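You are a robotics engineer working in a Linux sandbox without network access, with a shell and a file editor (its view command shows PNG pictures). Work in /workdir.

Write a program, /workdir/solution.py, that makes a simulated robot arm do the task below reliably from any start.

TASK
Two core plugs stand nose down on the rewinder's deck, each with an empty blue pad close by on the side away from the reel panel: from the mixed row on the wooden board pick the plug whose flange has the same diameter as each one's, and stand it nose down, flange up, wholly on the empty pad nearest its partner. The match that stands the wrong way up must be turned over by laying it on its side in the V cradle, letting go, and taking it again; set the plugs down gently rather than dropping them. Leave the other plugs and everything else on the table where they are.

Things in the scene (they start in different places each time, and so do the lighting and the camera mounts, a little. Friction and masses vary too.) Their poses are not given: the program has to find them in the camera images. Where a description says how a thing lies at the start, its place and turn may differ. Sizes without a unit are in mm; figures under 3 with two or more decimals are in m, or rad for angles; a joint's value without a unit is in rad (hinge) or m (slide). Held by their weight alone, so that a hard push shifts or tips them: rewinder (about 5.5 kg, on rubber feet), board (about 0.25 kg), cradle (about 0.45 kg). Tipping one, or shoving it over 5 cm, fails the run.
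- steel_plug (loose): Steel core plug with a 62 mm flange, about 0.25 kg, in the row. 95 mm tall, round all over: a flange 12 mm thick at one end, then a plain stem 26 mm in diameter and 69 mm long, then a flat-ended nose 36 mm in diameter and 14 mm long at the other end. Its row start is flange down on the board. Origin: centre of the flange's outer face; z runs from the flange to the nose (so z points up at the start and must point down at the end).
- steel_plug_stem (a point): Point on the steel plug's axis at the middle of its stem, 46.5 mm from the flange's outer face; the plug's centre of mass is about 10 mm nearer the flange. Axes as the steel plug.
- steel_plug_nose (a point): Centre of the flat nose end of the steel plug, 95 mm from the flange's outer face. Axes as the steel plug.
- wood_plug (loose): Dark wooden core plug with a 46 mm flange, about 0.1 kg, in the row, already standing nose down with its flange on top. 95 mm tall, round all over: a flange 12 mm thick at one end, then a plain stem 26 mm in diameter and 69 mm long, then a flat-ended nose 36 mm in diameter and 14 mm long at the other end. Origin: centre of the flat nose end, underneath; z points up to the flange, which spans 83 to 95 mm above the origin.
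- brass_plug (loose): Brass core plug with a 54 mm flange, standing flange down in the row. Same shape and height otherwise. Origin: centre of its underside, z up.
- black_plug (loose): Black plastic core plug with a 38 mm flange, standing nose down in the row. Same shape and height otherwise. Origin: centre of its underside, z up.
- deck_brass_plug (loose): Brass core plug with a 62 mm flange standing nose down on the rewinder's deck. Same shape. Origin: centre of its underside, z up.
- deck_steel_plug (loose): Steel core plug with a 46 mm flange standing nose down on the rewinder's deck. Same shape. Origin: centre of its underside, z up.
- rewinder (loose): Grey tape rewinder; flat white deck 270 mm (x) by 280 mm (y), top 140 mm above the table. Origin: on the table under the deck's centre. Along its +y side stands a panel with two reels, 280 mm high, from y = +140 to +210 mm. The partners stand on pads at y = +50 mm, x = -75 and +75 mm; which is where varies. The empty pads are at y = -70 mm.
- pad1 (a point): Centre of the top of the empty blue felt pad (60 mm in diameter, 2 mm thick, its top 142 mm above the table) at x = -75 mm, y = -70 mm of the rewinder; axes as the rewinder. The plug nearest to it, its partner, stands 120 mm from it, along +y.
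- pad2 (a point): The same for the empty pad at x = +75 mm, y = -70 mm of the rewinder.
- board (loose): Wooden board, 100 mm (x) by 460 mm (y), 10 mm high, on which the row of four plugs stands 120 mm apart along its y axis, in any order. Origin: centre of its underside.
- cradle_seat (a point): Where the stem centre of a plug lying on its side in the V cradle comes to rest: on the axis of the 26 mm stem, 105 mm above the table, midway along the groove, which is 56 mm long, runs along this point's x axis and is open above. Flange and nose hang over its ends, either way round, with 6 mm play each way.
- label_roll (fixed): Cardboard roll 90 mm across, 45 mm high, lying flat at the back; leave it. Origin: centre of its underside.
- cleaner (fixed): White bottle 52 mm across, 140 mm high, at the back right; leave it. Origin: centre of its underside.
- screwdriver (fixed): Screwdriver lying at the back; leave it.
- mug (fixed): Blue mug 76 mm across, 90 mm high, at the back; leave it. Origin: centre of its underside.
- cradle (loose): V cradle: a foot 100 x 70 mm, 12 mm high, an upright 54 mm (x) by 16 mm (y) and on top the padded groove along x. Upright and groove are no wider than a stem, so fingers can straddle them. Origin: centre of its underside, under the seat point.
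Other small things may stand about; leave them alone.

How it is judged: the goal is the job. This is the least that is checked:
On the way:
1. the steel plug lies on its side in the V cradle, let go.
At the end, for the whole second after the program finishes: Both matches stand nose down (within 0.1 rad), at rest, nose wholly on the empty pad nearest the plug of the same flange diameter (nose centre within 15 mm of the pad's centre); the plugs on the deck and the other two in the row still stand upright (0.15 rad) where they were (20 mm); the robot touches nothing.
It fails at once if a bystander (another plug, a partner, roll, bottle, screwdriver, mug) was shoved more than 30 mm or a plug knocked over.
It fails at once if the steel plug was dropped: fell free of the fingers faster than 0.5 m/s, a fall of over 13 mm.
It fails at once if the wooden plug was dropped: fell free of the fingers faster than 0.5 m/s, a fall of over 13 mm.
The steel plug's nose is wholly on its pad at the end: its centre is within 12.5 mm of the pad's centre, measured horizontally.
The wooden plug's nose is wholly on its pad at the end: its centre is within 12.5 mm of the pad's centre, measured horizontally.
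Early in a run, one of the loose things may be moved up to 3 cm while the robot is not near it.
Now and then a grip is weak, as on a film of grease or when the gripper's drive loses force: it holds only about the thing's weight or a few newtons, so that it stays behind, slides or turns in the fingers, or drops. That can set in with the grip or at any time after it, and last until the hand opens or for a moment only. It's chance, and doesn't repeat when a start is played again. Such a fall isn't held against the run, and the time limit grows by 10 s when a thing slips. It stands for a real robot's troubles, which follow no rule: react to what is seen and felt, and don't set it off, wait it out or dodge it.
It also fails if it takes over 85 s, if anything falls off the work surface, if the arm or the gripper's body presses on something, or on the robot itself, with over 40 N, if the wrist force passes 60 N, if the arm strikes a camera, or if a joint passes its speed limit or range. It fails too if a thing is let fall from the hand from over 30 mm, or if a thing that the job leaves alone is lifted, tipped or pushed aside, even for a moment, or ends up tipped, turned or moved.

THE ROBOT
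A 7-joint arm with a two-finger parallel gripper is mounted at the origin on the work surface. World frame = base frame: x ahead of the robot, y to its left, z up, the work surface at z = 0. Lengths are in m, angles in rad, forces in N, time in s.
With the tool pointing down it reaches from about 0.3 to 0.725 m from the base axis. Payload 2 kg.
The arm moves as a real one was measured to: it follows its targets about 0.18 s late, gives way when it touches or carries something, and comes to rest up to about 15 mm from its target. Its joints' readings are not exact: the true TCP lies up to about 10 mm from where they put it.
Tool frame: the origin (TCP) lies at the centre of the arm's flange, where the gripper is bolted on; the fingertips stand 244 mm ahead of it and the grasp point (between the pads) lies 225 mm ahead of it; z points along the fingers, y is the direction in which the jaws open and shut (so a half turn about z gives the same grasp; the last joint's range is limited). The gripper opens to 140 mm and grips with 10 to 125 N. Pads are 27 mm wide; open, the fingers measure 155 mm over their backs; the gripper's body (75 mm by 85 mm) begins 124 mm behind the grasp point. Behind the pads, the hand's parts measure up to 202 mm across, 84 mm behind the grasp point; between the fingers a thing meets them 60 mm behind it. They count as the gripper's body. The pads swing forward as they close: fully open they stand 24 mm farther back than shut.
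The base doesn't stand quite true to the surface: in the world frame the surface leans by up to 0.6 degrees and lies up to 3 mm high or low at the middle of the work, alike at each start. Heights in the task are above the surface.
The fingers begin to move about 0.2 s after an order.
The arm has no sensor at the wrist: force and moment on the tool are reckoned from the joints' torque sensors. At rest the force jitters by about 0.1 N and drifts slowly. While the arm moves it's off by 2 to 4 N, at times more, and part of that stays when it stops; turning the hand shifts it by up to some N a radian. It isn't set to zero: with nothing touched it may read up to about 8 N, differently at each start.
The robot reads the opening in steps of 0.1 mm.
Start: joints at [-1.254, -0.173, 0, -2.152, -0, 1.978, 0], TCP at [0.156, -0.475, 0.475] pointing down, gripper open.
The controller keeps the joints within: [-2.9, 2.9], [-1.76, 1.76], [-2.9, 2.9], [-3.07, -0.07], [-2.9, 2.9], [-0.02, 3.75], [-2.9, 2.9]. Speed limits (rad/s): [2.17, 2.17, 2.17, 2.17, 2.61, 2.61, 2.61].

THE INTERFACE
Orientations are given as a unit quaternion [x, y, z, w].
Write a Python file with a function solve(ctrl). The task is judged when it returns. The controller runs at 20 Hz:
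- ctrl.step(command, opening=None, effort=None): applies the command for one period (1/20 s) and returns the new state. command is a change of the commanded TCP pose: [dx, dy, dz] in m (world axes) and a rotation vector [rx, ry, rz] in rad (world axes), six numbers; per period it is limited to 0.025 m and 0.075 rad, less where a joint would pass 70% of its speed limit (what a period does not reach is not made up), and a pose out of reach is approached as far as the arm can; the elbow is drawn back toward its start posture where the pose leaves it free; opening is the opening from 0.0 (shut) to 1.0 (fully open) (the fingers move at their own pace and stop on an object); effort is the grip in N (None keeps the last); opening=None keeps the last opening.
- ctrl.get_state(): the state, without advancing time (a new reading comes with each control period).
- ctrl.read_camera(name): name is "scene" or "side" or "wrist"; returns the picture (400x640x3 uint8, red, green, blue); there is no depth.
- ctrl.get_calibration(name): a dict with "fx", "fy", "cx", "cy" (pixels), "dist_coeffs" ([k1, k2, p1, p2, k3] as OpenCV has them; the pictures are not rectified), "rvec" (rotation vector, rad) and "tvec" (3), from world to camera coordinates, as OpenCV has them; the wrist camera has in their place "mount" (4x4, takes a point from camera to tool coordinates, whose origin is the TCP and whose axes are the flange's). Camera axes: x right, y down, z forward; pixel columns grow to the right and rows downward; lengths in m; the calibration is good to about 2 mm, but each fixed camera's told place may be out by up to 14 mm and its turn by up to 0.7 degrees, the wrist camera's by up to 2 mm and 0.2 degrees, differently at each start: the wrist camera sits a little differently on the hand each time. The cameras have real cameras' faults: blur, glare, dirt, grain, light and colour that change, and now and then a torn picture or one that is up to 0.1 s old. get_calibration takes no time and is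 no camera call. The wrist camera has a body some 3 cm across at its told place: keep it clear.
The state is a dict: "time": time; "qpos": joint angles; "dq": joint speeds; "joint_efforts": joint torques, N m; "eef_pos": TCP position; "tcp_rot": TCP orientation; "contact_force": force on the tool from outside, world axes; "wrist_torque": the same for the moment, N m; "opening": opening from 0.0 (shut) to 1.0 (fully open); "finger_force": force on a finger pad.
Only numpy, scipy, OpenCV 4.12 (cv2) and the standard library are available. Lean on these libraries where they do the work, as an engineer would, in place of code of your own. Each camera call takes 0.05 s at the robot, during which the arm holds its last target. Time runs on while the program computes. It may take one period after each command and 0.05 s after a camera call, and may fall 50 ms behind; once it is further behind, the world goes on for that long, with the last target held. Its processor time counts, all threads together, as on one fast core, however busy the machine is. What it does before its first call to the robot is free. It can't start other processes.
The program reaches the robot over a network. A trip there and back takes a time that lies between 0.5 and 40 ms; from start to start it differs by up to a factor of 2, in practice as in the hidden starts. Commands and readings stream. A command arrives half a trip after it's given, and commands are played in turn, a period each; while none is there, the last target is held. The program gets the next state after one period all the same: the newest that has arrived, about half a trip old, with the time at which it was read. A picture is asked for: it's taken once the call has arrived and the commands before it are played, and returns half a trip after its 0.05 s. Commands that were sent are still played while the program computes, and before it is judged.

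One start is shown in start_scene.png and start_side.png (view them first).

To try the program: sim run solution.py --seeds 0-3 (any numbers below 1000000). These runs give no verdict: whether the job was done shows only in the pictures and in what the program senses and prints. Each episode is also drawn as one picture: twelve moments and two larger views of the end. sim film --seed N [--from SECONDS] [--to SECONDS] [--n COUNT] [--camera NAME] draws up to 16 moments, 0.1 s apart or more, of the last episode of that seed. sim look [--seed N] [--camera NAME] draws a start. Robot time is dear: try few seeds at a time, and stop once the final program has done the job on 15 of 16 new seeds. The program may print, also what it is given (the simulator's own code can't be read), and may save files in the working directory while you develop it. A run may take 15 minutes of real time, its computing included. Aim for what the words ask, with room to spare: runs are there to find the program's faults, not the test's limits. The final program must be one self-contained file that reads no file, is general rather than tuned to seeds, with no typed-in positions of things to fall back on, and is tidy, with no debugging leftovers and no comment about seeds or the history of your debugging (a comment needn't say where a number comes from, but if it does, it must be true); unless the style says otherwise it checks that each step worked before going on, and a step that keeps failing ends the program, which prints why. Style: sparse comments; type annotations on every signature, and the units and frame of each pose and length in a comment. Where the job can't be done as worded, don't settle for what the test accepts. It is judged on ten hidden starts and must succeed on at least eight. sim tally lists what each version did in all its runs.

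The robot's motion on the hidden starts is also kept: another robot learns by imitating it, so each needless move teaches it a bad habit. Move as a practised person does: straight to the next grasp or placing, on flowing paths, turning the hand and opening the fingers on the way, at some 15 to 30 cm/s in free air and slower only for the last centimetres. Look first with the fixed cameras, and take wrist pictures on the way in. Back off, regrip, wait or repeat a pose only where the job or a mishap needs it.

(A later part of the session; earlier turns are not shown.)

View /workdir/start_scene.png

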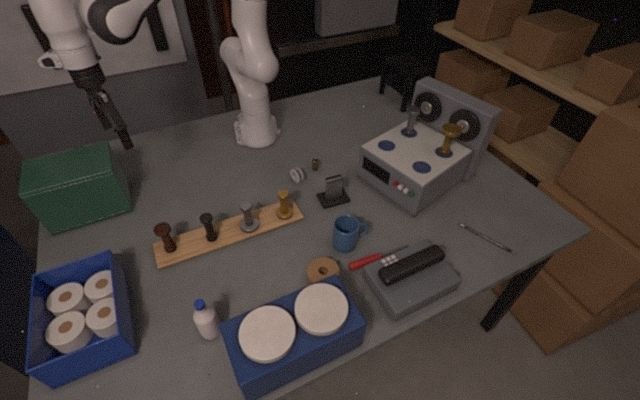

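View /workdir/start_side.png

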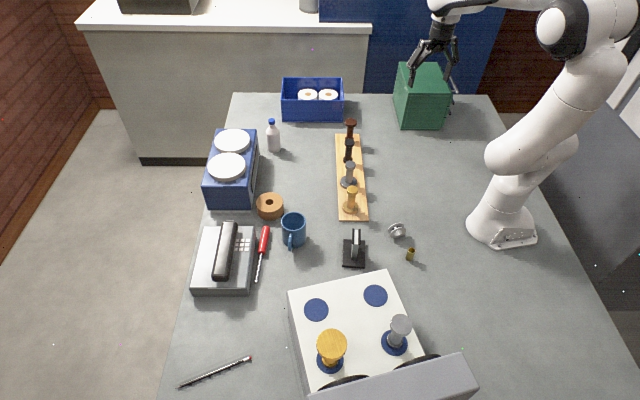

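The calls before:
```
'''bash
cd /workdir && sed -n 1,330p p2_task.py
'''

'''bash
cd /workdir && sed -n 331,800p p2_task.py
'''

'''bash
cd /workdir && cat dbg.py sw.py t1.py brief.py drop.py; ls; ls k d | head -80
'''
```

```text


# ---------------------------------------------------------------- the arm

# A hand vector is (x, y, z, yaw, tilt): the grasp point in the world (m), the heading of the
# tool's x axis, and how far the fingers swing from straight down towards that heading (rad).
PERIOD, LAG = 0.05, 0.24  # s
TRAVEL_SPEED, TURN_SPEED, TOUCH_SPEED = 0.19, 0.68, 0.022  # a stroke's mean m/s, rad/s, m/s
GRIP_FORCE, BUMP_FORCE = 60.0, 32.0  # N
# Modified Denavit-Hartenberg a (m), d (m) and alpha (rad) of each link.
LINKS = ((0, 0.333, 0), (0, 0, -np.pi / 2), (0, 0.316, np.pi / 2), (0.0825, 0, np.pi / 2),
         (-0.0825, 0.384, -np.pi / 2), (0, 0, np.pi / 2), (0.088, 0.107, np.pi / 2))
JOINT_SPEEDS = 0.58 * np.array([2.17] * 4 + [2.61] * 3)  # rad/s, short of where commands are cut
# Fitted to recorded wrist pictures and touch-downs: true minus read joint angles (rad), and the
# pose of the robot's base frame in the world frame used here, whose z = 0 is the work surface.
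JOINT_OFFSETS = np.array([0.0, -0.002, -0.002, -0.0045, 0.026, 0.0, -0.014])
BASE_ROTATION = Rotation.from_rotvec([0.0086, 0.0056, 0.0])
BASE = rigid(BASE_ROTATION, (0.0, 0.0, 0.0014))
# The drives, as they matched a recorded motion: stiffness and damping at the joints and at the
# flange (SI units), and the joints' dry friction (N m).
JOINT_STIFFNESS = np.diag([40, 30, 50, 25, 35, 25, 10])
JOINT_DAMPING = np.diag([6.2, 6.1, 6.6, 6.2, 3.8, 2.9, 1.6])
FLANGE_STIFFNESS, FLANGE_DAMPING = np.diag([400] * 3 + [16] * 3), np.diag([46] * 3 + [2.5] * 3)
FRICTION = np.array([0.2, 1.17, 0.2, 1.3, 1.2, 0.44, 0.56])


class PlugLost(Exception):
    """The plug is not where it was thought to be."""


class PlugDropped(PlugLost):
    """The plug is no longer in the fingers."""


def flange_jacobian(joints: Array) -> Array:
    """6x7 matrix from joint rates to the TCP's speed and rate of turn, world axes."""
    frames = [np.eye(4)]
    for (a, d, alpha), angle in zip(LINKS, joints):
        c, s, ca, sa = np.cos(angle), np.sin(angle), np.cos(alpha), np.sin(alpha)
        frames.append(frames[-1] @ [[c, -s, 0, a], [s * ca, c * ca, -sa, -d * sa],
                                    [s * sa, c * sa, ca, d * ca], [0, 0, 0, 1]])
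    axes, origins = np.array(frames)[1:, :3, 2], np.array(frames)[1:, :3, 3]
    return np.c_[np.cross(axes, origins[-1] - origins), axes].T


def tool_rotation(hand: Array) -> Rotation:
    return Rotation.from_euler("ZYX", [hand[3], -hand[4], np.pi])


def difference(hand: Array, point: Array, rotation: Rotation) -> Array:
    """Shift (m) and turn (rad), world axes, from a grasp point and rotation to a hand vector."""
    return np.r_[hand[:3] - point, (tool_rotation(hand) * rotation.inv()).as_rotvec()]


def shifted(hand: Array, ahead: float = 0.0, left: float = 0.0, up: float = 0.0) -> Array:
    """The hand vector moved along its heading, to the left of it and upwards (m)."""
    return np.r_[transform(make_pose(hand[:3], hand[3]), (ahead, left, up)), hand[3:]]


def at_height(hand: Array, height: float) -> Array:
    """The hand vector with its grasp point at a world height (m)."""
    return np.r_[hand[:2], height, hand[3:]]


def eased(phase: float) -> float:
    """Share of a stroke done at a phase: smooth start, steady middle, smooth stop."""
    ramp = 0.42
    near = max(min(phase, 1 - phase), 0.0)
    rising = min(near, ramp)
    share = (near - rising / 2 - ramp * np.sin(np.pi * rising / ramp) / (2 * np.pi)) / (1 - ramp)
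    return share if phase < 0.5 else 1 - share


class Arm:
    """Plays overlapping strokes of the hand vector and makes up for friction and sag."""

    def __init__(self, ctrl: Any) -> None:
        self.ctrl = ctrl
        self.wrist = ctrl.get_calibration("wrist")
        self.read(ctrl.get_state())
        # The commanded TCP pose, base frame (m).
        self.sent_point = np.array(self.state["eef_pos"])
        self.sent_rotation = Rotation.from_quat(self.state["tcp_rot"])
        self.goal = np.r_[self.grasp_point, heading(self.tool[:, 0]), 0.0]
        self.strokes: list[tuple[float, float, Array]] = []  # start (s), duration (s), change
        self.clock = self.last_tick = 0.0
        self.history = [(self.state["time"], self.goal)]
        # Shift (m) and turn (rad) at the grasp point, world axes: tracking error, its integral,
        # the planned rate (per s), and which of the six are fed back.
        self.error, self.trim, self.speed = np.zeros((3, 6))
        self.feedback = np.ones(6)
        self.rubbing = np.zeros(7)  # -1..1: which way each joint's friction is being overcome
        self.opening = FULL_OPENING  # ordered, m
        self.least_width = 0.0  # m; fingers closer than this have lost their load

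    def read(self, state: dict[str, Any]) -> None:
        """Take in a state; tool is the TCP pose, grasp_point is in the world (m), width in m."""
        self.state = state
        self.jacobian = flange_jacobian(state["qpos"])
        offset = self.jacobian @ JOINT_OFFSETS
        self.rotation = BASE_ROTATION * Rotation.from_rotvec(offset[3:]) * Rotation.from_quat(state["tcp_rot"])
        self.tool = rigid(self.rotation, transform(BASE, state["eef_pos"] + offset[:3]))
        self.grasp_point = transform(self.tool, GRASP_POINT)
        self.width = state["opening"] * FULL_OPENING

    @property
    def reference(self) -> Array:
        return self.goal - sum(change * (1 - eased((self.clock - start) / duration))
                               for start, duration, change in self.strokes)

    @property
    def time_left(self) -> float:
        return max([0.0] + [start + duration - self.clock for start, duration, _ in self.strokes])

    def lead(self, hand: Array) -> Array:
        """Shift (m) and turn (rad), world axes, by which the command must lead the hand vector."""
        previous, elapsed = self.history[-1][1], self.clock - self.last_tick
        speed = difference(hand, previous[:3], tool_rotation(previous)) / elapsed
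        acceleration = (speed - self.speed) / elapsed
        self.speed, self.last_tick = speed, self.clock
        self.history = self.history[-15:] + [(self.state["time"], hand)]
        times, hands = zip(*self.history)
        due = np.array([np.interp(times[-1] - LAG, times, part) for part in np.transpose(hands)])
        self.error = difference(due, self.grasp_point, self.rotation)
        error = self.feedback * self.error
        calm = 1 / (1 + np.linalg.norm((hand - due) / [0.01, 0.01, 0.01, 0.1, 0.1]))
        limit = np.repeat([0.08, 0.25], 3)
        self.trim = np.clip(self.trim + 2.0 * calm * PERIOD * error, -limit, limit)

        flange = self.jacobian
        stiffness = JOINT_STIFFNESS + flange.T @ FLANGE_STIFFNESS @ flange
        damping = JOINT_DAMPING + flange.T @ FLANGE_DAMPING @ flange
        jacobian = flange.copy()
        jacobian[:3] += np.cross(flange[3:].T, self.rotation.apply(GRASP_POINT)).T
        inverse = np.linalg.pinv(jacobian, 0.02)
        # The controller moves the elbow by itself, so that part of the rates is the measured one.
        rates = self.state["dq"] + inverse @ (speed - jacobian @ self.state["dq"])
        self.rubbing = np.clip(self.rubbing + (rates + 4 * inverse @ error) * PERIOD / 0.0012, -1, 1)
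        torque = 0.9 * FRICTION * self.rubbing + (damping - 0.13 * stiffness) @ rates
        return (self.trim + 0.006 * acceleration
                + jacobian @ (np.linalg.solve(stiffness, torque) - JOINT_OFFSETS))

    def tick(self) -> None:
        self.clock += PERIOD
        hand = self.reference
        self.strokes = [stroke for stroke in self.strokes if stroke[0] + stroke[1] > self.clock]
        lead = self.lead(hand)
        rotation = BASE_ROTATION.inv() * Rotation.from_rotvec(lead[3:]) * tool_rotation(hand)
        point = transform(np.linalg.inv(BASE), hand[:3] + lead[:3]) - rotation.apply(GRASP_POINT)
        command = np.r_[point - self.sent_point, (rotation * self.sent_rotation.inv()).as_rotvec()]
        rates = np.linalg.pinv(self.jacobian, 0.02) @ command / PERIOD
        command /= max(1.0, np.linalg.norm(command[:3]) / 0.024, np.linalg.norm(command[3:]) / 0.072,
                       np.max(abs(rates) / JOINT_SPEEDS))
        self.sent_point += command[:3]
        self.sent_rotation = Rotation.from_rotvec(command[3:]) * self.sent_rotation
        self.read(self.ctrl.step(command, self.opening / FULL_OPENING, GRIP_FORCE))
        if np.linalg.norm(self.state["contact_force"]) > BUMP_FORCE:
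            raise StepFailed("the hand ran into something")
        if self.width < self.least_width:
            self.least_width = 0.0
            raise PlugDropped("it slipped out of the fingers")

    def aim(self, hand: Array, duration: float | None = None) -> None:
        """Add a stroke to a hand vector; it blends with the strokes still under way."""
        change = hand - self.goal
        if duration is None:
            swing = (tool_rotation(hand).as_matrix() - tool_rotation(self.goal).as_matrix()) @ GRASP_POINT
            distance = max(np.linalg.norm(change[:3]), 0.8 * np.linalg.norm(change[:3] - swing))
            duration = max(distance / TRAVEL_SPEED, 2.7 * np.sqrt(distance),
                           np.linalg.norm(change[3:]) / TURN_SPEED, 0.25)
        self.strokes.append((self.clock, duration, change))
        self.goal = hand.copy()

    def finish(self, overlap: float = 0.0) -> None:
        """Play the strokes, returning overlap (s) early so that the next one blends in."""
        while self.time_left > overlap + 1e-6:
            self.tick()

    def move(self, hand: Array, overlap: float = 0.0) -> None:
        self.aim(hand)
        self.finish(overlap)

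    def wait(self, seconds: float) -> None:
        for _ in range(round(seconds / PERIOD)):
            self.tick()

    def settle(self, tolerance: Sequence[float]) -> None:
        """Finish the strokes and give the hand time to come within x, y, z tolerances (m)."""
        self.finish()
        for waited in range(60):
            coasting = 0.1 * self.jacobian @ self.state["dq"]
            soon = self.grasp_point + coasting[:3] + np.cross(coasting[3:], self.rotation.apply(GRASP_POINT))
            if np.linalg.norm((self.goal[:3] - soon) / tolerance) < 1 + (waited / 20) ** 2:
                return
            self.tick()
        raise StepFailed("the hand does not get to where it is sent")

    @property
    def grips_firmly(self) -> bool:
        return self.state["finger_force"] > GRIP_FORCE / 3

    def brake(self) -> None:
        """Bring the strokes under way to a smooth stop."""
        duration = 0.4
        stop = self.reference + np.r_[self.speed[:3], 0.0, 0.0] * duration / 2
        self.goal, self.strokes = self.reference, []
        self.aim(stop, duration)

    def lower_until_touch(self, hand: Array, beyond: float) -> bool:
        """Come down on a hand vector, and up to beyond (m) past it, until something bears the load."""
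        slow_zone = 0.009  # m
        self.move(shifted(hand, up=slow_zone - 0.003), 0.3)
        self.aim(shifted(hand, up=-beyond), (slow_zone + beyond) / TOUCH_SPEED)
        deadline = self.clock + self.time_left + LAG
        felt = [(self.state["contact_force"][2], -self.error[2])]  # upward force (N), hold-up (m)
        free, touched = np.array(felt[0]), False
        while self.clock < deadline and not touched:
            self.tick()
            felt.append((self.state["contact_force"][2], -self.error[2]))
            if self.grasp_point[2] - hand[2] > slow_zone:
                free = np.median(felt[-10:], 0)
            else:
                self.feedback[2] = 0.0
            force, held_up = np.min(felt[-2:], 0) - free
            touched = force > 2.5 and force + 500 * held_up > 7.0
        self.goal, self.strokes = np.r_[self.grasp_point, hand[3:]], []
        self.history = [(self.state["time"], self.goal)]
        self.speed[:], self.feedback[2] = 0.0, 1.0
        return touched

    def close(self) -> None:
        self.opening = 0.0
        self.wait(0.3)
        for _ in range(20):
            before = self.width
            self.tick()
            if before - self.width < 3e-4:
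                break

    def open(self, width: float) -> None:
        """Open to a width (m), returning as soon as the fingers are well on their way."""
        start, self.opening, self.least_width = self.width, width, 0.0
        for _ in range(20):
            self.tick()
            if self.width > min(start + 0.012, width - 0.003):
                return
        raise StepFailed("the gripper does not open")

    def photograph(self) -> tuple[View, Array]:
        """A wrist picture, placed in the tool frame, and the TCP pose it was taken from."""
        point, rotation = self.tool[:3, 3], self.rotation
        image = self.ctrl.read_camera("wrist")
        self.clock += PERIOD
        self.read(self.ctrl.get_state())
        tool = rigid(Rotation.concatenate([rotation, self.rotation]).mean(), (point + self.tool[:3, 3]) / 2)
        return View(image, self.wrist, self.wrist["mount"], finger_solids(self.width)), tool


# ---------------------------------------------------------------- grips and places

# A hold is a plug's pose in the tool frame. A direction is that of a plug's axis, as an angle
# (rad) from straight down towards the hand's heading: 0 is nose down, pi is nose up.
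# A station is a distance (m) along the plug's axis from the flange's outer face.
STEEPEST_TILT = 1.25  # rad
ROW_CLEARANCE = 0.150  # m above the table at which the grasp point passes over standing plugs
TRUSTED = 0.38  # least support of a fit that is acted on


@dataclass(frozen=True)
class Grip:
    slant: float  # rad from the fingers' direction to the plug's axis, towards the tool's x
    station: float  # m; where the fingers' centre line crosses the axis
    depth: float  # m by which the fingertips reach past that point
    diameter: float  # m, of the part that is gripped
    opening: float  # m, for getting on and off

    @property
    def hold(self) -> Array:
        crossing = make_pose((0, 0, FINGERTIP - 0.001 - self.depth), 0.0, self.slant)
        return crossing @ make_pose((0, 0, -self.station))


@dataclass(frozen=True)
class Place:
    """Where a plug rests, and the heading of the hand that puts it there or takes it."""
    point: Array  # world, m; the plug's axis passes through it
    station: float  # m; which point of the axis that is
    yaw: float
    direction: float
    doubt: float = 0.0  # m by which the support may lie lower; 0 where the plug has just rested

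    def hand(self, hold: Array) -> Array:
        hand = np.r_[self.point, self.yaw, wrap(self.direction - slant_of(hold))]
        hand[:3] -= tool_rotation(hand).apply(transform(hold, self.station * UP) - GRASP_POINT)
        return hand


def slant_of(hold: Array) -> float:
    return float(np.arctan2(hold[0, 2], hold[2, 2]))


def is_lying(pose: Array) -> bool:
    return abs(pose[2, 2]) < 0.7


def centre_of(pose: Array) -> Array:
    """The middle of a plug's stem (m) in the pose's outer frame."""
    return transform(pose, STEM_MIDDLE * UP)


def resting_place(pose: Array, upright_yaw: float) -> Place:
    """The place of a plug at a pose; a lying one sets the hand's heading, within the wrist's range."""
    centre, axis = centre_of(pose), pose[:3, 2]
    yaw = wrap(heading(axis), heading(centre) - 1.0, np.pi) if is_lying(pose) else upright_yaw
    direction = np.arctan2(axis[0] * np.cos(yaw) + axis[1] * np.sin(yaw), -axis[2])
    return Place(centre, STEM_MIDDLE, yaw, direction)


def choose_grip(plug: Plug, pose: Array, place: Place) -> Grip:
    """Two slanted grips on the stem, each followed by a quarter turn, turn a plug over."""
    if is_lying(pose):
        if abs(place.point[2] - SEAT_HEIGHT) < 0.02:
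            return Grip(np.copysign(np.radians(58), place.direction), 0.054, 0.012, 2 * STEM_RADIUS, 0.080)
        return Grip(np.copysign(np.radians(65), place.direction), 0.050, 0.010, 2 * STEM_RADIUS, 0.056)
    if pose[2, 2] > 0:
        return Grip(np.radians(144), 0.0355, 0.010, 2 * STEM_RADIUS, 0.064)
    return Grip(0.0, 0.0, 0.036, plug.flange, plug.flange + 0.030)


def lying(centre: Array, yaw: float, droop: float = 0.0) -> Array:
```

```text
    """Pose of a plug with its stem's middle at a world point (m) and its nose towards yaw."""
    return make_pose(centre, yaw, np.pi / 2 + droop) @ make_pose(-STEM_MIDDLE * UP)


def shows_whole_plug(view: View, plug: Plug, fit: Fit) -> bool:
    """Whether flange, stem and nose each have edges on both sides, as no look-alike has."""
    points, normals = view.edges(plug.outline, fit.pose)
    nearby = view.project(points)[0] + np.array([-1, 0, 1])[:, None, None] * normals
    strength = edge_strength(view.tensor, nearby, normals).max(0)
    offsets, axis = points - fit.pose[:3, 3], fit.pose[:3, 2]
    part = np.digitize(offsets @ axis, [FLANGE_END + 1e-4, NOSE_START - 1e-4])
    part += 3 * (offsets @ np.cross(axis, view.eye - fit.pose[:3, 3]) > 0)
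    support = np.bincount(part, strength ** 2 / (strength ** 2 + 1), 6) / np.maximum(np.bincount(part, None, 6), 1)
    return fit.support > 0.55 and fit.seen > 0.7 and support.min() > 0.45


def fixed_view(ctrl: Any, name: str, frames: int) -> View:
    calibration = ctrl.get_calibration(name)
    base_to_camera = rigid(Rotation.from_rotvec(np.ravel(calibration["rvec"])), np.ravel(calibration["tvec"]))
    image = np.mean([ctrl.read_camera(name) for _ in range(frames)], 0, dtype=np.float32)
    return View(image, calibration, BASE @ np.linalg.inv(base_to_camera))


# ---------------------------------------------------------------- the job

class Job:
    def __init__(self, ctrl: Any) -> None:
        scene, side = fixed_view(ctrl, "scene", 3), fixed_view(ctrl, "side", 2)
        self.plugs = find_row([scene, side])  # where each plug rests, or rested last
        self.rewinder, self.pad_x = find_rewinder(side)
        self.cradle = find_cradle(side, self.rewinder)
        self.row_yaw = wrap(heading(centre_of(self.plugs[BRASS]) - centre_of(self.plugs[BLACK])),
                            self.deck_yaw, np.pi)
        self.arm = Arm(ctrl)
        self.hold = np.eye(4)
        self.cradled: set[Plug] = set()
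        self.done: list[Plug] = []
        self.astride = False  # the open fingers are still on either side of the plug

    @property
    def deck_yaw(self) -> float:
        """Heading from the reel panel towards the empty pads."""
        return heading(-self.rewinder[:, 1])

    def run(self) -> None:
        for plug in (STEEL, WOOD):
            self.deliver(plug)
            self.done.append(plug)
        self.arm.finish()
        self.arm.wait(LAG)

    def deliver(self, plug: Plug) -> None:
        for _ in range(6):
            try:
                if self.take(plug) and self.carry(plug) and self.is_on_pad(plug):
                    return
            except PlugLost as mishap:
                print(f"Looking for the {plug.name}: {mishap}.")
                self.arm.brake()
                self.arm.open(plug.flange + 0.03)
                self.astride = False
                carried = np.linalg.norm((self.arm.grasp_point - centre_of(self.plugs[plug]))[:2])
                if carried > 0.04 or not isinstance(mishap, PlugDropped):
                    self.find_again(plug)
        raise StepFailed(f"the {plug.name} is still not on its pad after six grips")

    # ------------------------------------------------------------ looking

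    def in_world(self, view: View, tool: Array, held: Plug | None = None,
                 resting: Sequence[Plug] = ()) -> View:
        """Place a wrist picture, taken at a TCP pose, in the world frame."""
        carried = finger_solids(self.arm.width) + (held.solids(self.hold) if held else [])
        placed = [solid for plug in (*self.done, *resting) for solid in plug.solids(self.plugs[plug])]
        view.place(tool @ self.arm.wrist["mount"], [transform(tool, s) for s in carried] + placed)
        return view

    def has_slipped(self, plug: Plug, view: View) -> bool:
        """Measure the hold in a picture placed in the tool frame; whether it plainly changed."""
        slack = (0.006, 0.003, 0.004, 0.01, 0.06, 0.01)
        fit = search(view, plug.outline, [self.hold], grid(0.010, 0.002, (0, 2)), slack, 2)
        if fit.support < 0.42:
            # A plug that hangs by its flange can slide, but its weight keeps it from swinging.
            swing = 0.15 if self.arm.width > 3 * STEM_RADIUS else 1.2
            pivot = make_pose(GRASP_POINT)
            starts = [pivot @ make_pose((0, 0, 0), 0.0, turn) @ np.linalg.inv(pivot) @ self.hold
                      for turn in np.arange(-swing, swing + 0.01, 0.15)]
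            fit = search(view, plug.outline, starts, grid(0.04, 0.002, (0, 2)), slack, 6)
            if fit.support < 0.5:
                return False
        slid = np.linalg.norm((centre_of(fit.pose) - centre_of(self.hold))[::2])
        swung = abs(wrap(slant_of(fit.pose) - slant_of(self.hold)))
        self.hold = fit.pose
        slipped = slid > 0.011 or swung > 0.14
        if slipped:
            print(f"The {plug.name} moved in the fingers by {1000 * slid:.0f} mm and {swung:.2f} rad.")
        return slipped

    def locate(self, plug: Plug, reach: float) -> None:
        """Update a resting plug's pose, which is known to within reach (m)."""
        pose = self.plugs[plug]
        starts, slack = [pose], (0.02, 0.02, 0.004, 0, 0, 0)
        if is_lying(pose):
            droop = -np.arcsin(pose[2, 2])
            starts = [lying(centre_of(pose), heading(pose[:, 2]) + turn, droop) for turn in (-0.1, 0, 0.1)]
            slack = (0.02, 0.02, 0.006, 0.06, 0.06, 0.1)
        for _ in range(2):
            view = self.in_world(*self.arm.photograph())
            fit = search(view, plug.outline, starts, grid(reach, 0.002), slack)
            if fit.support > TRUSTED and fit.seen > 0.4:
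                self.plugs[plug] = fit.pose
                return
        raise PlugLost("it is not where it was expected")

    def find_again(self, plug: Plug) -> None:
        """Look from above for a plug that fell or toppled."""
        arm = self.arm
        above = np.r_[arm.grasp_point[:2], 0.35, wrap(self.deck_yaw, arm.goal[3], np.pi), 0.0]
        arm.move(at_height(arm.goal, max(arm.goal[2] + 0.05, 0.25)), 0.4)
        for ahead, left in ((0.03, 0), (-0.1, 0.12), (-0.1, -0.12), (0.2, -0.1), (0.2, 0.1)):
            viewpoint = shifted(above, ahead, left)
            radius = np.linalg.norm(viewpoint[:2])
            viewpoint[:2] *= np.clip(radius, 0.35, 0.62) / radius
            arm.move(viewpoint)
            arm.wait(0.2)
            fit = self.sweep(plug, self.in_world(*arm.photograph()))
            if fit is not None:
                self.plugs[plug] = fit.pose
                return
        raise StepFailed(f"the {plug.name} cannot be found")

    def sweep(self, plug: Plug, view: View) -> Fit | None:
        """Search a downward picture for a plug standing or lying on the table, deck or cradle."""
        droop = np.arctan((plug.flange / 2 - NOSE_RADIUS) / (PLUG_LENGTH - FLANGE_END))
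        rise = plug.flange / 2 - (STEM_MIDDLE - FLANGE_END) * np.sin(droop)
        level, tipping = (0.02, 0.02, 0.005, 0, 0, 0), (0.02, 0.02, 0.008, 0.1, 0.1, 0.2)
        upright = [standing(np.zeros(3), nose_up) for nose_up in (True, False)]
        fallen = [lying(rise * UP, yaw, droop) for yaw in np.arange(0, 2 * np.pi, 0.2)]
        seat = transform(self.cradle, SEAT_HEIGHT * UP)
        in_groove = [lying(seat, heading(sign * self.cradle[:, 0])) for sign in (1, -1)]
        fits = [search(view, plug.outline, in_groove, grid(0.02, 0.002), tipping)]
        others = [pose[:2, 3] for other, pose in self.plugs.items() if other != plug]
        others += [transform(self.rewinder, (x, PARTNER_Y, 0))[:2] for x in PAD_XS]
        for floor in (BOARD_TOP / 2, DECK[2]):
            spots = grid(0.22, 0.007 * (view.eye[2] - floor)) + np.r_[self.arm.grasp_point[:2], floor]
            on_deck = np.all(abs(transform(np.linalg.inv(self.rewinder), spots)[:, :2]) < DECK[:2], 1)
            spots = spots[(on_deck == (floor == DECK[2])) & view.visible(*view.project(spots))]
            vacant = np.linalg.norm(spots[:, None, :2] - others, axis=2).min(1, initial=1.0) > 0.045
            for poses, where, slack in ((upright, spots[vacant], level), (fallen, spots, tipping)):
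                if len(where):
                    middle = where.mean(0)
                    starts = [make_pose(middle) @ pose for pose in poses]
                    fits += [refine(view, plug.outline, pose, slack)
                             for pose in candidates(view, plug.outline, starts, where - middle, 2 * len(poses))]
        fits = [fit for fit in fits if shows_whole_plug(view, plug, fit)]
        return max(fits, key=lambda fit: fit.merit, default=None)

    def is_on_pad(self, plug: Plug) -> bool:
        """Withdraw from a plug just stood on its pad, and check it on the way."""
        arm = self.arm
        self.astride = False
        arm.move(arm.goal + np.r_[arm.rotation.apply((0, 0, -0.075)), 0.0, 0.0], 0.25)
        for _ in range(2):
            view, tool = arm.photograph()
            arm.tick()
            pads = search(self.in_world(view, tool, resting=[plug]), pads_outline, [self.rewinder],
                          grid(0.02, 0.002), (0.02, 0.02, 0.01, 0, 0, 0.02), 1)
            pad = transform(pads.pose, (self.pad_x[plug], EMPTY_PAD_Y, PAD_TOP))
            arm.tick()
            fit = search(self.in_world(view, tool), plug.outline, [standing(pad, False)],
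                         grid(0.024, 0.002), (0.02, 0.02, 0.003, 0, 0, 0), 2)
            if fit.support > TRUSTED:
                self.plugs[plug] = fit.pose
                if np.linalg.norm(fit.pose[:2, 3] - pad[:2]) < 0.009:
                    return True
            arm.finish()
            arm.wait(LAG)
        if fit.support <= TRUSTED:
            raise PlugLost("it does not stand on its pad")
        return False

    # ------------------------------------------------------------ taking

    def take(self, plug: Plug) -> bool:
        """Grip a resting plug; False if the grip came out wrong and was let go again."""
        arm = self.arm
        place = resting_place(self.plugs[plug], self.row_yaw)
        grip = choose_grip(plug, self.plugs[plug], place)
        hold = grip.hold
        hold[1, 3] = self.hold[1, 3]  # where the wrist camera sees the middle of the jaws
        hand = place.hand(hold)
        arm.opening = grip.opening
        pivoting = self.astride and abs(hand[4] - arm.goal[4]) > 0.8
        if pivoting:
            # The plug keeps its place in the picture while the hand swings about it.
            arm.move(hand, 0.6)
        elif self.astride:
            arm.move(hand)
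        else:
            top = max(solid[:, 2].max() for solid in plug.solids(self.plugs[plug]))
            hover = at_height(shifted(hand, -0.02), max(ROW_CLEARANCE, top + 0.045))
            arm.finish(0.3)
            if np.linalg.norm(hover[:2] - arm.goal[:2]) > 0.08:
                arm.move(shifted(hover, up=0.05), 0.6)
            arm.move(hover)
        if not pivoting:
            arm.wait(0.15)
        self.locate(plug, 0.02 if self.astride else 0.058)
        pose = self.plugs[plug]
        if is_lying(pose) and np.linalg.norm(centre_of(pose) - transform(self.cradle, SEAT_HEIGHT * UP)) < 0.02:
            self.cradled.add(plug)
            pose = self.plugs[plug] = lying(centre_of(pose), heading(pose[:, 2]))
        hand = resting_place(pose, self.row_yaw).hand(hold)
        if not self.astride:
            arm.aim(at_height(hand, arm.goal[2]), 0.55)
            arm.wait(min(10 * np.linalg.norm(hand[:2] - arm.grasp_point[:2]) - 0.2, 0.4))
            arm.aim(hand, 1.1)
        else:
            arm.aim(hand, 0.45)
        arm.settle((0.0025, 0.0025, 0.003))
        arm.close()
        self.astride = True
        if abs(arm.width - grip.diameter + 0.002) > 0.005 or not arm.grips_firmly:
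            print(f"Bad grip on the {plug.name}: {1000 * arm.width:.0f} mm, {arm.state['finger_force']:.0f} N.")
            arm.open(grip.opening)
            return False
        arm.least_width = 0.6 * grip.diameter
        taken = np.linalg.inv(arm.tool) @ pose
        self.hold = make_pose((taken[0, 3], hold[1, 3], taken[2, 3]), 0.0, slant_of(taken))
        return True

    # ------------------------------------------------------------ carrying and setting down

    def pad_place(self, plug: Plug) -> Place:
        """The hand always leans away from the reel panel."""
        yaw = self.deck_yaw + (np.pi if slant_of(self.hold) < -0.4 else 0.0)
        return Place(transform(self.rewinder, (self.pad_x[plug], EMPTY_PAD_Y, PAD_TOP)), PLUG_LENGTH, yaw, 0.0, 0.022)

    def cradle_place(self) -> Place:
        yaw = wrap(heading(self.cradle[:, 0]), self.deck_yaw, np.pi)
        direction = np.copysign(np.pi / 2, wrap(slant_of(self.hold), np.pi / 2))
        return Place(transform(self.cradle, SEAT_HEIGHT * UP), STEM_MIDDLE, yaw, direction, 0.018)

    def can_reach(self, place: Place) -> bool:
        return abs(place.hand(self.hold)[4]) < STEEPEST_TILT

    def goes_to_pad(self, plug: Plug) -> bool:
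        turned_over = plug in self.cradled or not plug.starts_nose_up
        return turned_over and self.can_reach(self.pad_place(plug))

    def carry(self, plug: Plug) -> bool:
        """Lift the held plug and set it down where its hold allows; whether that is its pad."""
        arm = self.arm
        origin = resting_place(self.plugs[plug], arm.goal[3])
        start = arm.grasp_point[2]
        height = self.pad_place(plug).hand(self.hold)[2] + 0.035 if self.goes_to_pad(plug) else 0.18
        arm.aim(at_height(arm.goal, max(height, start + 0.04)))
        while arm.time_left > 0 and arm.grasp_point[2] < start + 0.028 and arm.grips_firmly:
            arm.tick()
        if not arm.grips_firmly or self.has_slipped(plug, arm.photograph()[0]):
            print(f"The grip on the {plug.name} is weak; putting it down to take it afresh.")
            arm.brake()
            arm.finish()
            self.has_slipped(plug, arm.photograph()[0])
            if self.can_reach(origin) and self.set_down(plug, origin, 0.012):
                return False
            arm.aim(at_height(arm.goal, height))
        arm.finish(0.45)
        for _ in range(5):
            if self.goes_to_pad(plug):
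                if self.stand_on_pad(plug):
                    return True
            elif self.can_reach(self.cradle_place()):
                if self.lay_in_cradle(plug):
                    return False
            elif self.put_back(plug, origin):
                return False
        raise StepFailed(f"the {plug.name} could not be set down")

    def stand_on_pad(self, plug: Plug) -> bool:
        arm = self.arm
        viewpoint = shifted(self.pad_place(plug).hand(self.hold), up=0.04)
        viewpoint[:3] -= 0.04 * self.rewinder[:3, 1]
        arm.move(viewpoint)
        arm.wait(0.15)
        view, tool = arm.photograph()
        if self.has_slipped(plug, view):
            return False
        fit = search(self.in_world(view, tool, plug), pads_outline, [self.rewinder], grid(0.058, 0.002),
                     (0.02, 0.02, 0.004, 0.004, 0.004, 0.1))
        if fit.support < 0.5 or fit.seen < 0.15:
            return False
        self.rewinder = fit.pose
        return self.set_down(plug, self.pad_place(plug), 0.022)

    def lay_in_cradle(self, plug: Plug) -> bool:
        arm = self.arm
        seat = self.cradle_place().hand(self.hold)
        # From these spots the camera sees the groove past the plug, with the hand already turned.
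        spots = [(0.22, 0.0), (0.14, 0.09), (0.14, -0.09), (0.10, 0.10), (0.10, -0.10)]
        if seat[4] > -0.6:
            spots = [(0.0, 0.09), (0.0, -0.09)]
        arm.move(min((shifted(seat, ahead, left, 0.075) for ahead, left in spots),
                     key=lambda v: np.linalg.norm(v[:2] - arm.goal[:2]) + np.linalg.norm(v[:2] - seat[:2])))
        arm.wait(0.25)
        view, tool = arm.photograph()
        if self.has_slipped(plug, view):
            return False
        fit = search(self.in_world(view, tool, plug), cradle_outline, turned(self.cradle, (-0.08, 0, 0.08)),
                     grid(0.058, 0.002), (0.02, 0.02, 0.003, 0, 0, 0.2), 4)
        if fit.support < TRUSTED or fit.seen < 0.2:
            return False
        self.cradle = fit.pose
        groove = transform(fit.pose, rectangle(0.027, 0.0063, GROOVE_FLOOR, (8, 4))[0])
        if view.visible(*view.project(groove)).mean() < 0.7:
            return False
        return self.set_down(plug, self.cradle_place(), 0.038)

    def put_back(self, plug: Plug, origin: Place) -> bool:
        if not self.can_reach(origin):
            raise StepFailed(f"the {plug.name} has turned too far in the fingers to be set down")
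        self.arm.move(at_height(origin.hand(self.hold), self.arm.goal[2]))
        return (not self.has_slipped(plug, self.arm.photograph()[0])) and self.set_down(plug, origin, 0.02)

    def set_down(self, plug: Plug, place: Place, approach: float) -> bool:
        """Lower the plug from an approach height (m) and let go, but only if it rests rightly."""
        arm = self.arm
        hand = place.hand(self.hold)
        arm.aim(shifted(hand, up=approach))
        arm.settle((0.003, 0.004, 0.05))
        touched = arm.lower_until_touch(hand, max(place.doubt, 0.006)) or not place.doubt
        planned = self.hold
        slipped = self.has_slipped(plug, arm.photograph()[0])
        if not slipped:
            self.hold = planned
        pose = arm.tool @ self.hold
        miss = transform(pose, place.station * UP) - place.point
        lean = abs(wrap(arm.goal[4] + slant_of(self.hold) - place.direction))
        on_its_side = abs(np.cos(place.direction)) < 0.5
        if ((touched or slipped) and np.linalg.norm(miss[:2]) < 0.008 and lean < 0.15
                and miss[2] < (0.007 if on_its_side else 0.011)):
            if on_its_side:
                self.plugs[plug] = lying(centre_of(pose), heading(pose[:, 2]))
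            else:
                self.plugs[plug] = make_pose(pose[:3, 3], 0.0, np.pi - place.direction)
            arm.open(min(arm.width + 0.056, plug.flange + 0.03))
            return True
        print(f"The {plug.name} did not come to rest rightly; lifting it again.")
        arm.move(shifted(arm.goal, up=0.06), 0.2)
        return False


def solve(ctrl: Any) -> None:
    cv2.setNumThreads(1)
    try:
        Job(ctrl).run()
    except StepFailed as failure:
        print(f"Stopped: {failure}.")
```

```text


import pickle as _pk, time as _tm
_solve, _search = solve, search
_L = {'log': [], 'fits': [], 'pics': [], 'obs': []}
class _C:
    def __init__(s, c): s.c = c
    def __getattr__(s, n): return getattr(s.c, n)
    def read_camera(s, n):
        im = s.c.read_camera(n); st = s.c.get_state(); _L['pics'].append((n, st, im)); return im
_tick = Arm.tick
def _t(self):
    _tick(self); _L['log'].append((self.state, self.reference, self.error.copy(), self.trim.copy(), self.opening))
Arm.tick = _t
def search(view, shape, starts, shifts, slack, *a, **k):
    t = _tm.process_time(); f = _search(view, shape, starts, shifts, slack, *a, **k)
    if _L['log']:
        P = view.edges(shape, f.pose)[0]; px, d = view.project(P); vis = view.visible(px, d); px = px * 640 / view.image.shape[1]; s0 = starts[len(starts)//2]
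        name = getattr(getattr(shape, '__self__', None), 'name', shape.__name__)
        txt = f"{_L['log'][-1][0]['time']:.1f} {name[:6]} sup {f.support:.2f} seen {f.seen:.2f} d {(1000*(f.pose-s0)[:3,3]).round(1)} {np.degrees(Rotation.from_matrix(f.pose[:3,:3]@s0[:3,:3].T).as_rotvec()).round(1)}"
        print(txt, 'at', (1000*f.pose[:3,3]).round(1), f'{_tm.process_time()-t:.2f}s')
        _L['obs'].append((name, len(_L['pics'])-1, f.pose, view.pose, f.support, f.seen))
        _L['fits'].append((len(_L['pics'])-1, px, vis, txt))
    return f
def _wrap(cls, n):
    o = getattr(cls, n)
    def w(self, *a, **k):
        r = o(self, *a, **k); s = self.state
        if a: r = (r, (1000*(self.grasp_point-a[0][:3])).round(1))
        print(f"{s['time']:.1f} {n} -> {r} width {1000*self.width:.1f} ff {s['finger_force']:.0f} F {s['contact_force'].round(1)} err {(1000*self.error[:3]).round(1)} q {s['qpos'].round(1)}")
        return r
    setattr(cls, n, w)
for _n in ('lower_until_touch', 'close'): _wrap(Arm, _n)
def solve(ctrl):
    np.set_printoptions(suppress=True, linewidth=200)
    _L['cal'] = {n: ctrl.get_calibration(n) for n in ('scene', 'side', 'wrist')}
    try: _solve(_C(ctrl))
    finally:
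        tag = f"{_L['cal']['side']['tvec'][0]*1e6:.0f}"; print('tag', tag)
        _pk.dump(_L, open(f'/workdir/d/r{tag}.pkl', 'wb'))
import pickle,glob,time,sys
exec(open('p1_vision.py').read()+open('p2_task.py').read())
cv2.setNumThreads(1);np.set_printoptions(precision=3,suppress=True,linewidth=200)
class C:
    def __init__(s,L):s.L=L;s.i=-1
    def get_calibration(s,n):return s.L['cal'][n]
    def read_camera(s,n):s.i+=1;return s.L['pics'][s.i][2]
    def get_state(s):return s.L['pics'][s.i][1]
out=[];_r=refine
for f in sorted(glob.glob('k/*.pkl')):
    L=pickle.load(open(f,'rb'));c=C(L);J=Job(c)
    for n,i,P,V,sup,seen in L['obs']:
        if n=='cradle_outline':J.cradle=P
        if n=='pads_outline':J.rewinder=P
    plug=WOOD if any('wood' in o[0] for o in L['obs']) else STEEL
    for i,(n,s,im) in enumerate(L['pics']):
        J.arm.read(s)
        if n!='wrist' or abs(J.arm.grasp_point[2]-.35)>.02: continue
        v=J.in_world(View(im,J.arm.wrist,np.eye(4)),J.arm.tool);F=[]
        def refine(view,*a):
            r=_r(view,*a)
            if view is v:F.append(r)
            return r
        t=time.process_time();b=J.sweep(plug,v);im=im.copy();print(f,plug.name,round(time.process_time()-t,2));U=[]
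        for x in sorted([x for x in F if x.seen>.6],key=lambda x:-x.merit):
            if all(np.linalg.norm(centre_of(x.pose)-centre_of(y.pose))>.01 for y in U): U.append(x)
        for k,x in enumerate(U[:5]):
            col=np.median(sample(v.image,v.project(transform(x.pose,np.outer(np.linspace(.005,.09,15),UP)))[0]),0)
            print('  ',k,round(x.support,2),round(x.seen,2),np.round(part_supports(v,plug,x.pose),2),col.round(),'CHOSEN' if x is b else '')
            P=v.project(v.edges(plug.outline,x.pose)[0])[0];cv2.putText(im,str(k),tuple(P.mean(0).astype(int)),0,.6,(255,0,255),2)
            for p in P: cv2.circle(im,tuple(p.round().astype(int)),1,(255,0,0) if x is b else (0,200,0),-1)
        out.append(im);refine=_r
while len(out)%3: out.append(out[0]*0)
cv2.imwrite('pics/o.png',np.vstack([np.hstack(out[i:i+3]) for i in range(0,len(out),3)])[...,::-1])
import pickle,glob,time,sys
src=open('p1_vision.py').read()
src=src.replace("    order = linear_sum","    print(np.sort([scores[range(4),p].sum() for p in itertools.permutations(range(4))])[-2:].round(2),end=' ')\n    order = linear_sum")
src=src.replace("        if board.support < 0.4","        print('b',round(board.support,2),board.pose[:2,3].round(3),end=' ')\n        if board.support < 0.4")
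src=src.replace("    return best.pose, max(pair","    print('pads',np.round([f.support for f in fits],2),np.round([sum(partner_support(*i) for i in p.items()) for p in pairings],2),end=' ')\n    return best.pose, max(pair")
src=src.replace("    fit = max(fits, key=lambda item","    print('cr',np.round([f[0] for f in fits],2),round(fits[0][1].support,2),end=' ')\n    fit = max(fits, key=lambda item")
exec(src)
cv2.setNumThreads(1)
def fixed(d,n):
    c=d[n+'_c'];T=np.eye(4);T[:3,:3]=cv2.Rodrigues(c['rvec'])[0];T[:3,3]=c['tvec']
    return View(np.mean(d[n],0),c,np.linalg.inv(T))
def draw(im,v,shape,pose,col,k=2):
    for p in v.project(v.edges(shape,pose)[0])[0]: cv2.circle(im,tuple(np.round((p+.5)*k-.5).astype(int)),0 if k<2 else 1,col,-1)
out=[]
for f in sorted(glob.glob('d/g*.pkl')):
    d=pickle.load(open(f,'rb'));t=[time.process_time()]
    sc,si=fixed(d,'scene'),fixed(d,'side')
    row=find_row([sc,si]);t.append(time.process_time());rw,pads=find_rewinder(si);t.append(time.process_time());cr=find_cradle(si);t.append(time.process_time())
    print(np.diff(t).round(2));print('    ',[p.name[:3] for p in sorted(row,key=lambda p:row[p][1,3])],rw[:2,3].round(3),pads[STEEL],cr[:2,3].round(3),round(np.degrees(heading(cr[:,0]))))
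    im=cv2.resize(si.image.astype('u1'),None,fx=2,fy=2)
    for p in row: draw(im,si,p.outline,row[p],(255,0,0) if p==STEEL else (0,255,0) if p==WOOD else (0,0,255))
    draw(im,si,pads_outline,rw,(255,0,0));draw(im,si,cradle_outline,cr,(0,255,0));out.append(im[200:760,520:840])
cv2.imwrite('pics/o.png',np.vstack([np.hstack(out[i:i+6]) for i in range(0,12,6)])[...,::-1])
import sys,re
for l in sys.stdin:
    l=l.rstrip()
    m=re.match(r'\s+([\d.]+) (\w+) +sup ([\d.]+) seen ([\d.]+) d (\[.*?\])',l)
    if m: print(f" {m[1]}:{m[2][:2]}{m[3][1:]}",end=('' if float(m[3])>.45 else '!'));continue
    m=re.match(r'\s+([\d.]+) lower_until_touch -> \((\S+) array\((.*?)\)',l)
    if m: print(f" <T{'' if 'True' in m[2] else ' NONE'} {m[3].replace(' ','')}>",end='');continue
    m=re.match(r'\s+([\d.]+) close .* width (\S+)',l)
    if m: print(f"\n    <C {m[2]}>",end='');continue
    if 'printed' in l or 'drawn' in l: continue
    print('\n'+l.replace("(forces smoothed over 0.04 s; joint_speed as a share of its limit)",''),end='')
print()

_CASE=CASE
_st={'n':0,'t':None,'prev':1}
def _step(s,c,o=None,e=None):
    t=s.c.get_state()['time'];k,delay,w,dur=_CASE
    if o==0 and _st['prev']>0:
        _st['n']+=1
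        if _st['n']==k:_st['t']=t
    _st['prev']=o
    if _st['t'] is not None and o==0 and delay<t-_st['t']<delay+dur: o=w/140
    return s.c.step(c,o,e)
_C.step=_step
a1.py
brief.py
cal.py
cal2.py
d
dbg.py
dev.py
drop.py
dv1.py
dv2.py
dv3.py
dv4.py
dv5.py
dyn.py
ex1.py
ex2.py
ex2s.py
fake.py
grab.py
id.py
id2.py
id3.py
id4.py
id5.py
id6.py
k
k2.py
kin.py
lg.py
log1.txt
logd1.txt
logd2.txt
logd3.txt
logd4.txt
logd5.txt
m.py
m2.py
mask.py
mk.sh
p1_vision.py
p2_old.py
p2_task.py
pics
rep.py
sep.py
show.py
solution.py
sp.py
start_scene.png
start_side.png
sw.py
t1.py
d:
ex1.pkl
ex2_0.pkl
ex2_1.pkl
g1799222624.064.pkl
g1799222624.169.pkl
g1799222630.212.pkl
g1799222630.994.pkl
g1799222634.449.pkl
g1799222635.395.pkl
g1799222640.563.pkl
g1799222641.337.pkl
g1799222645.429.pkl
g1799222646.976.pkl
g1799222649.757.pkl
g1799222650.085.pkl
r516276.pkl
r524001.pkl
r524202.pkl
r525122.pkl
r527897.pkl
r531229.pkl
r533893.pkl
r534105.pkl
r534882.pkl
r537123.pkl
r538380.pkl
r539397.pkl
r539604.pkl
r542753.pkl
r543375.pkl
r545696.pkl
r547124.pkl
r547349.pkl
r548583.pkl
r549203.pkl
r551382.pkl
r552077.pkl
r552447.pkl
r556459.pkl
r558790.pkl
r559178.pkl
r559491.pkl
r562731.pkl
r570365.pkl
r573895.pkl

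k:
r524001.pkl
r524202.pkl
r531229.pkl
r537123.pkl
r547349.pkl
r556459.pkl
r558790.pkl
```

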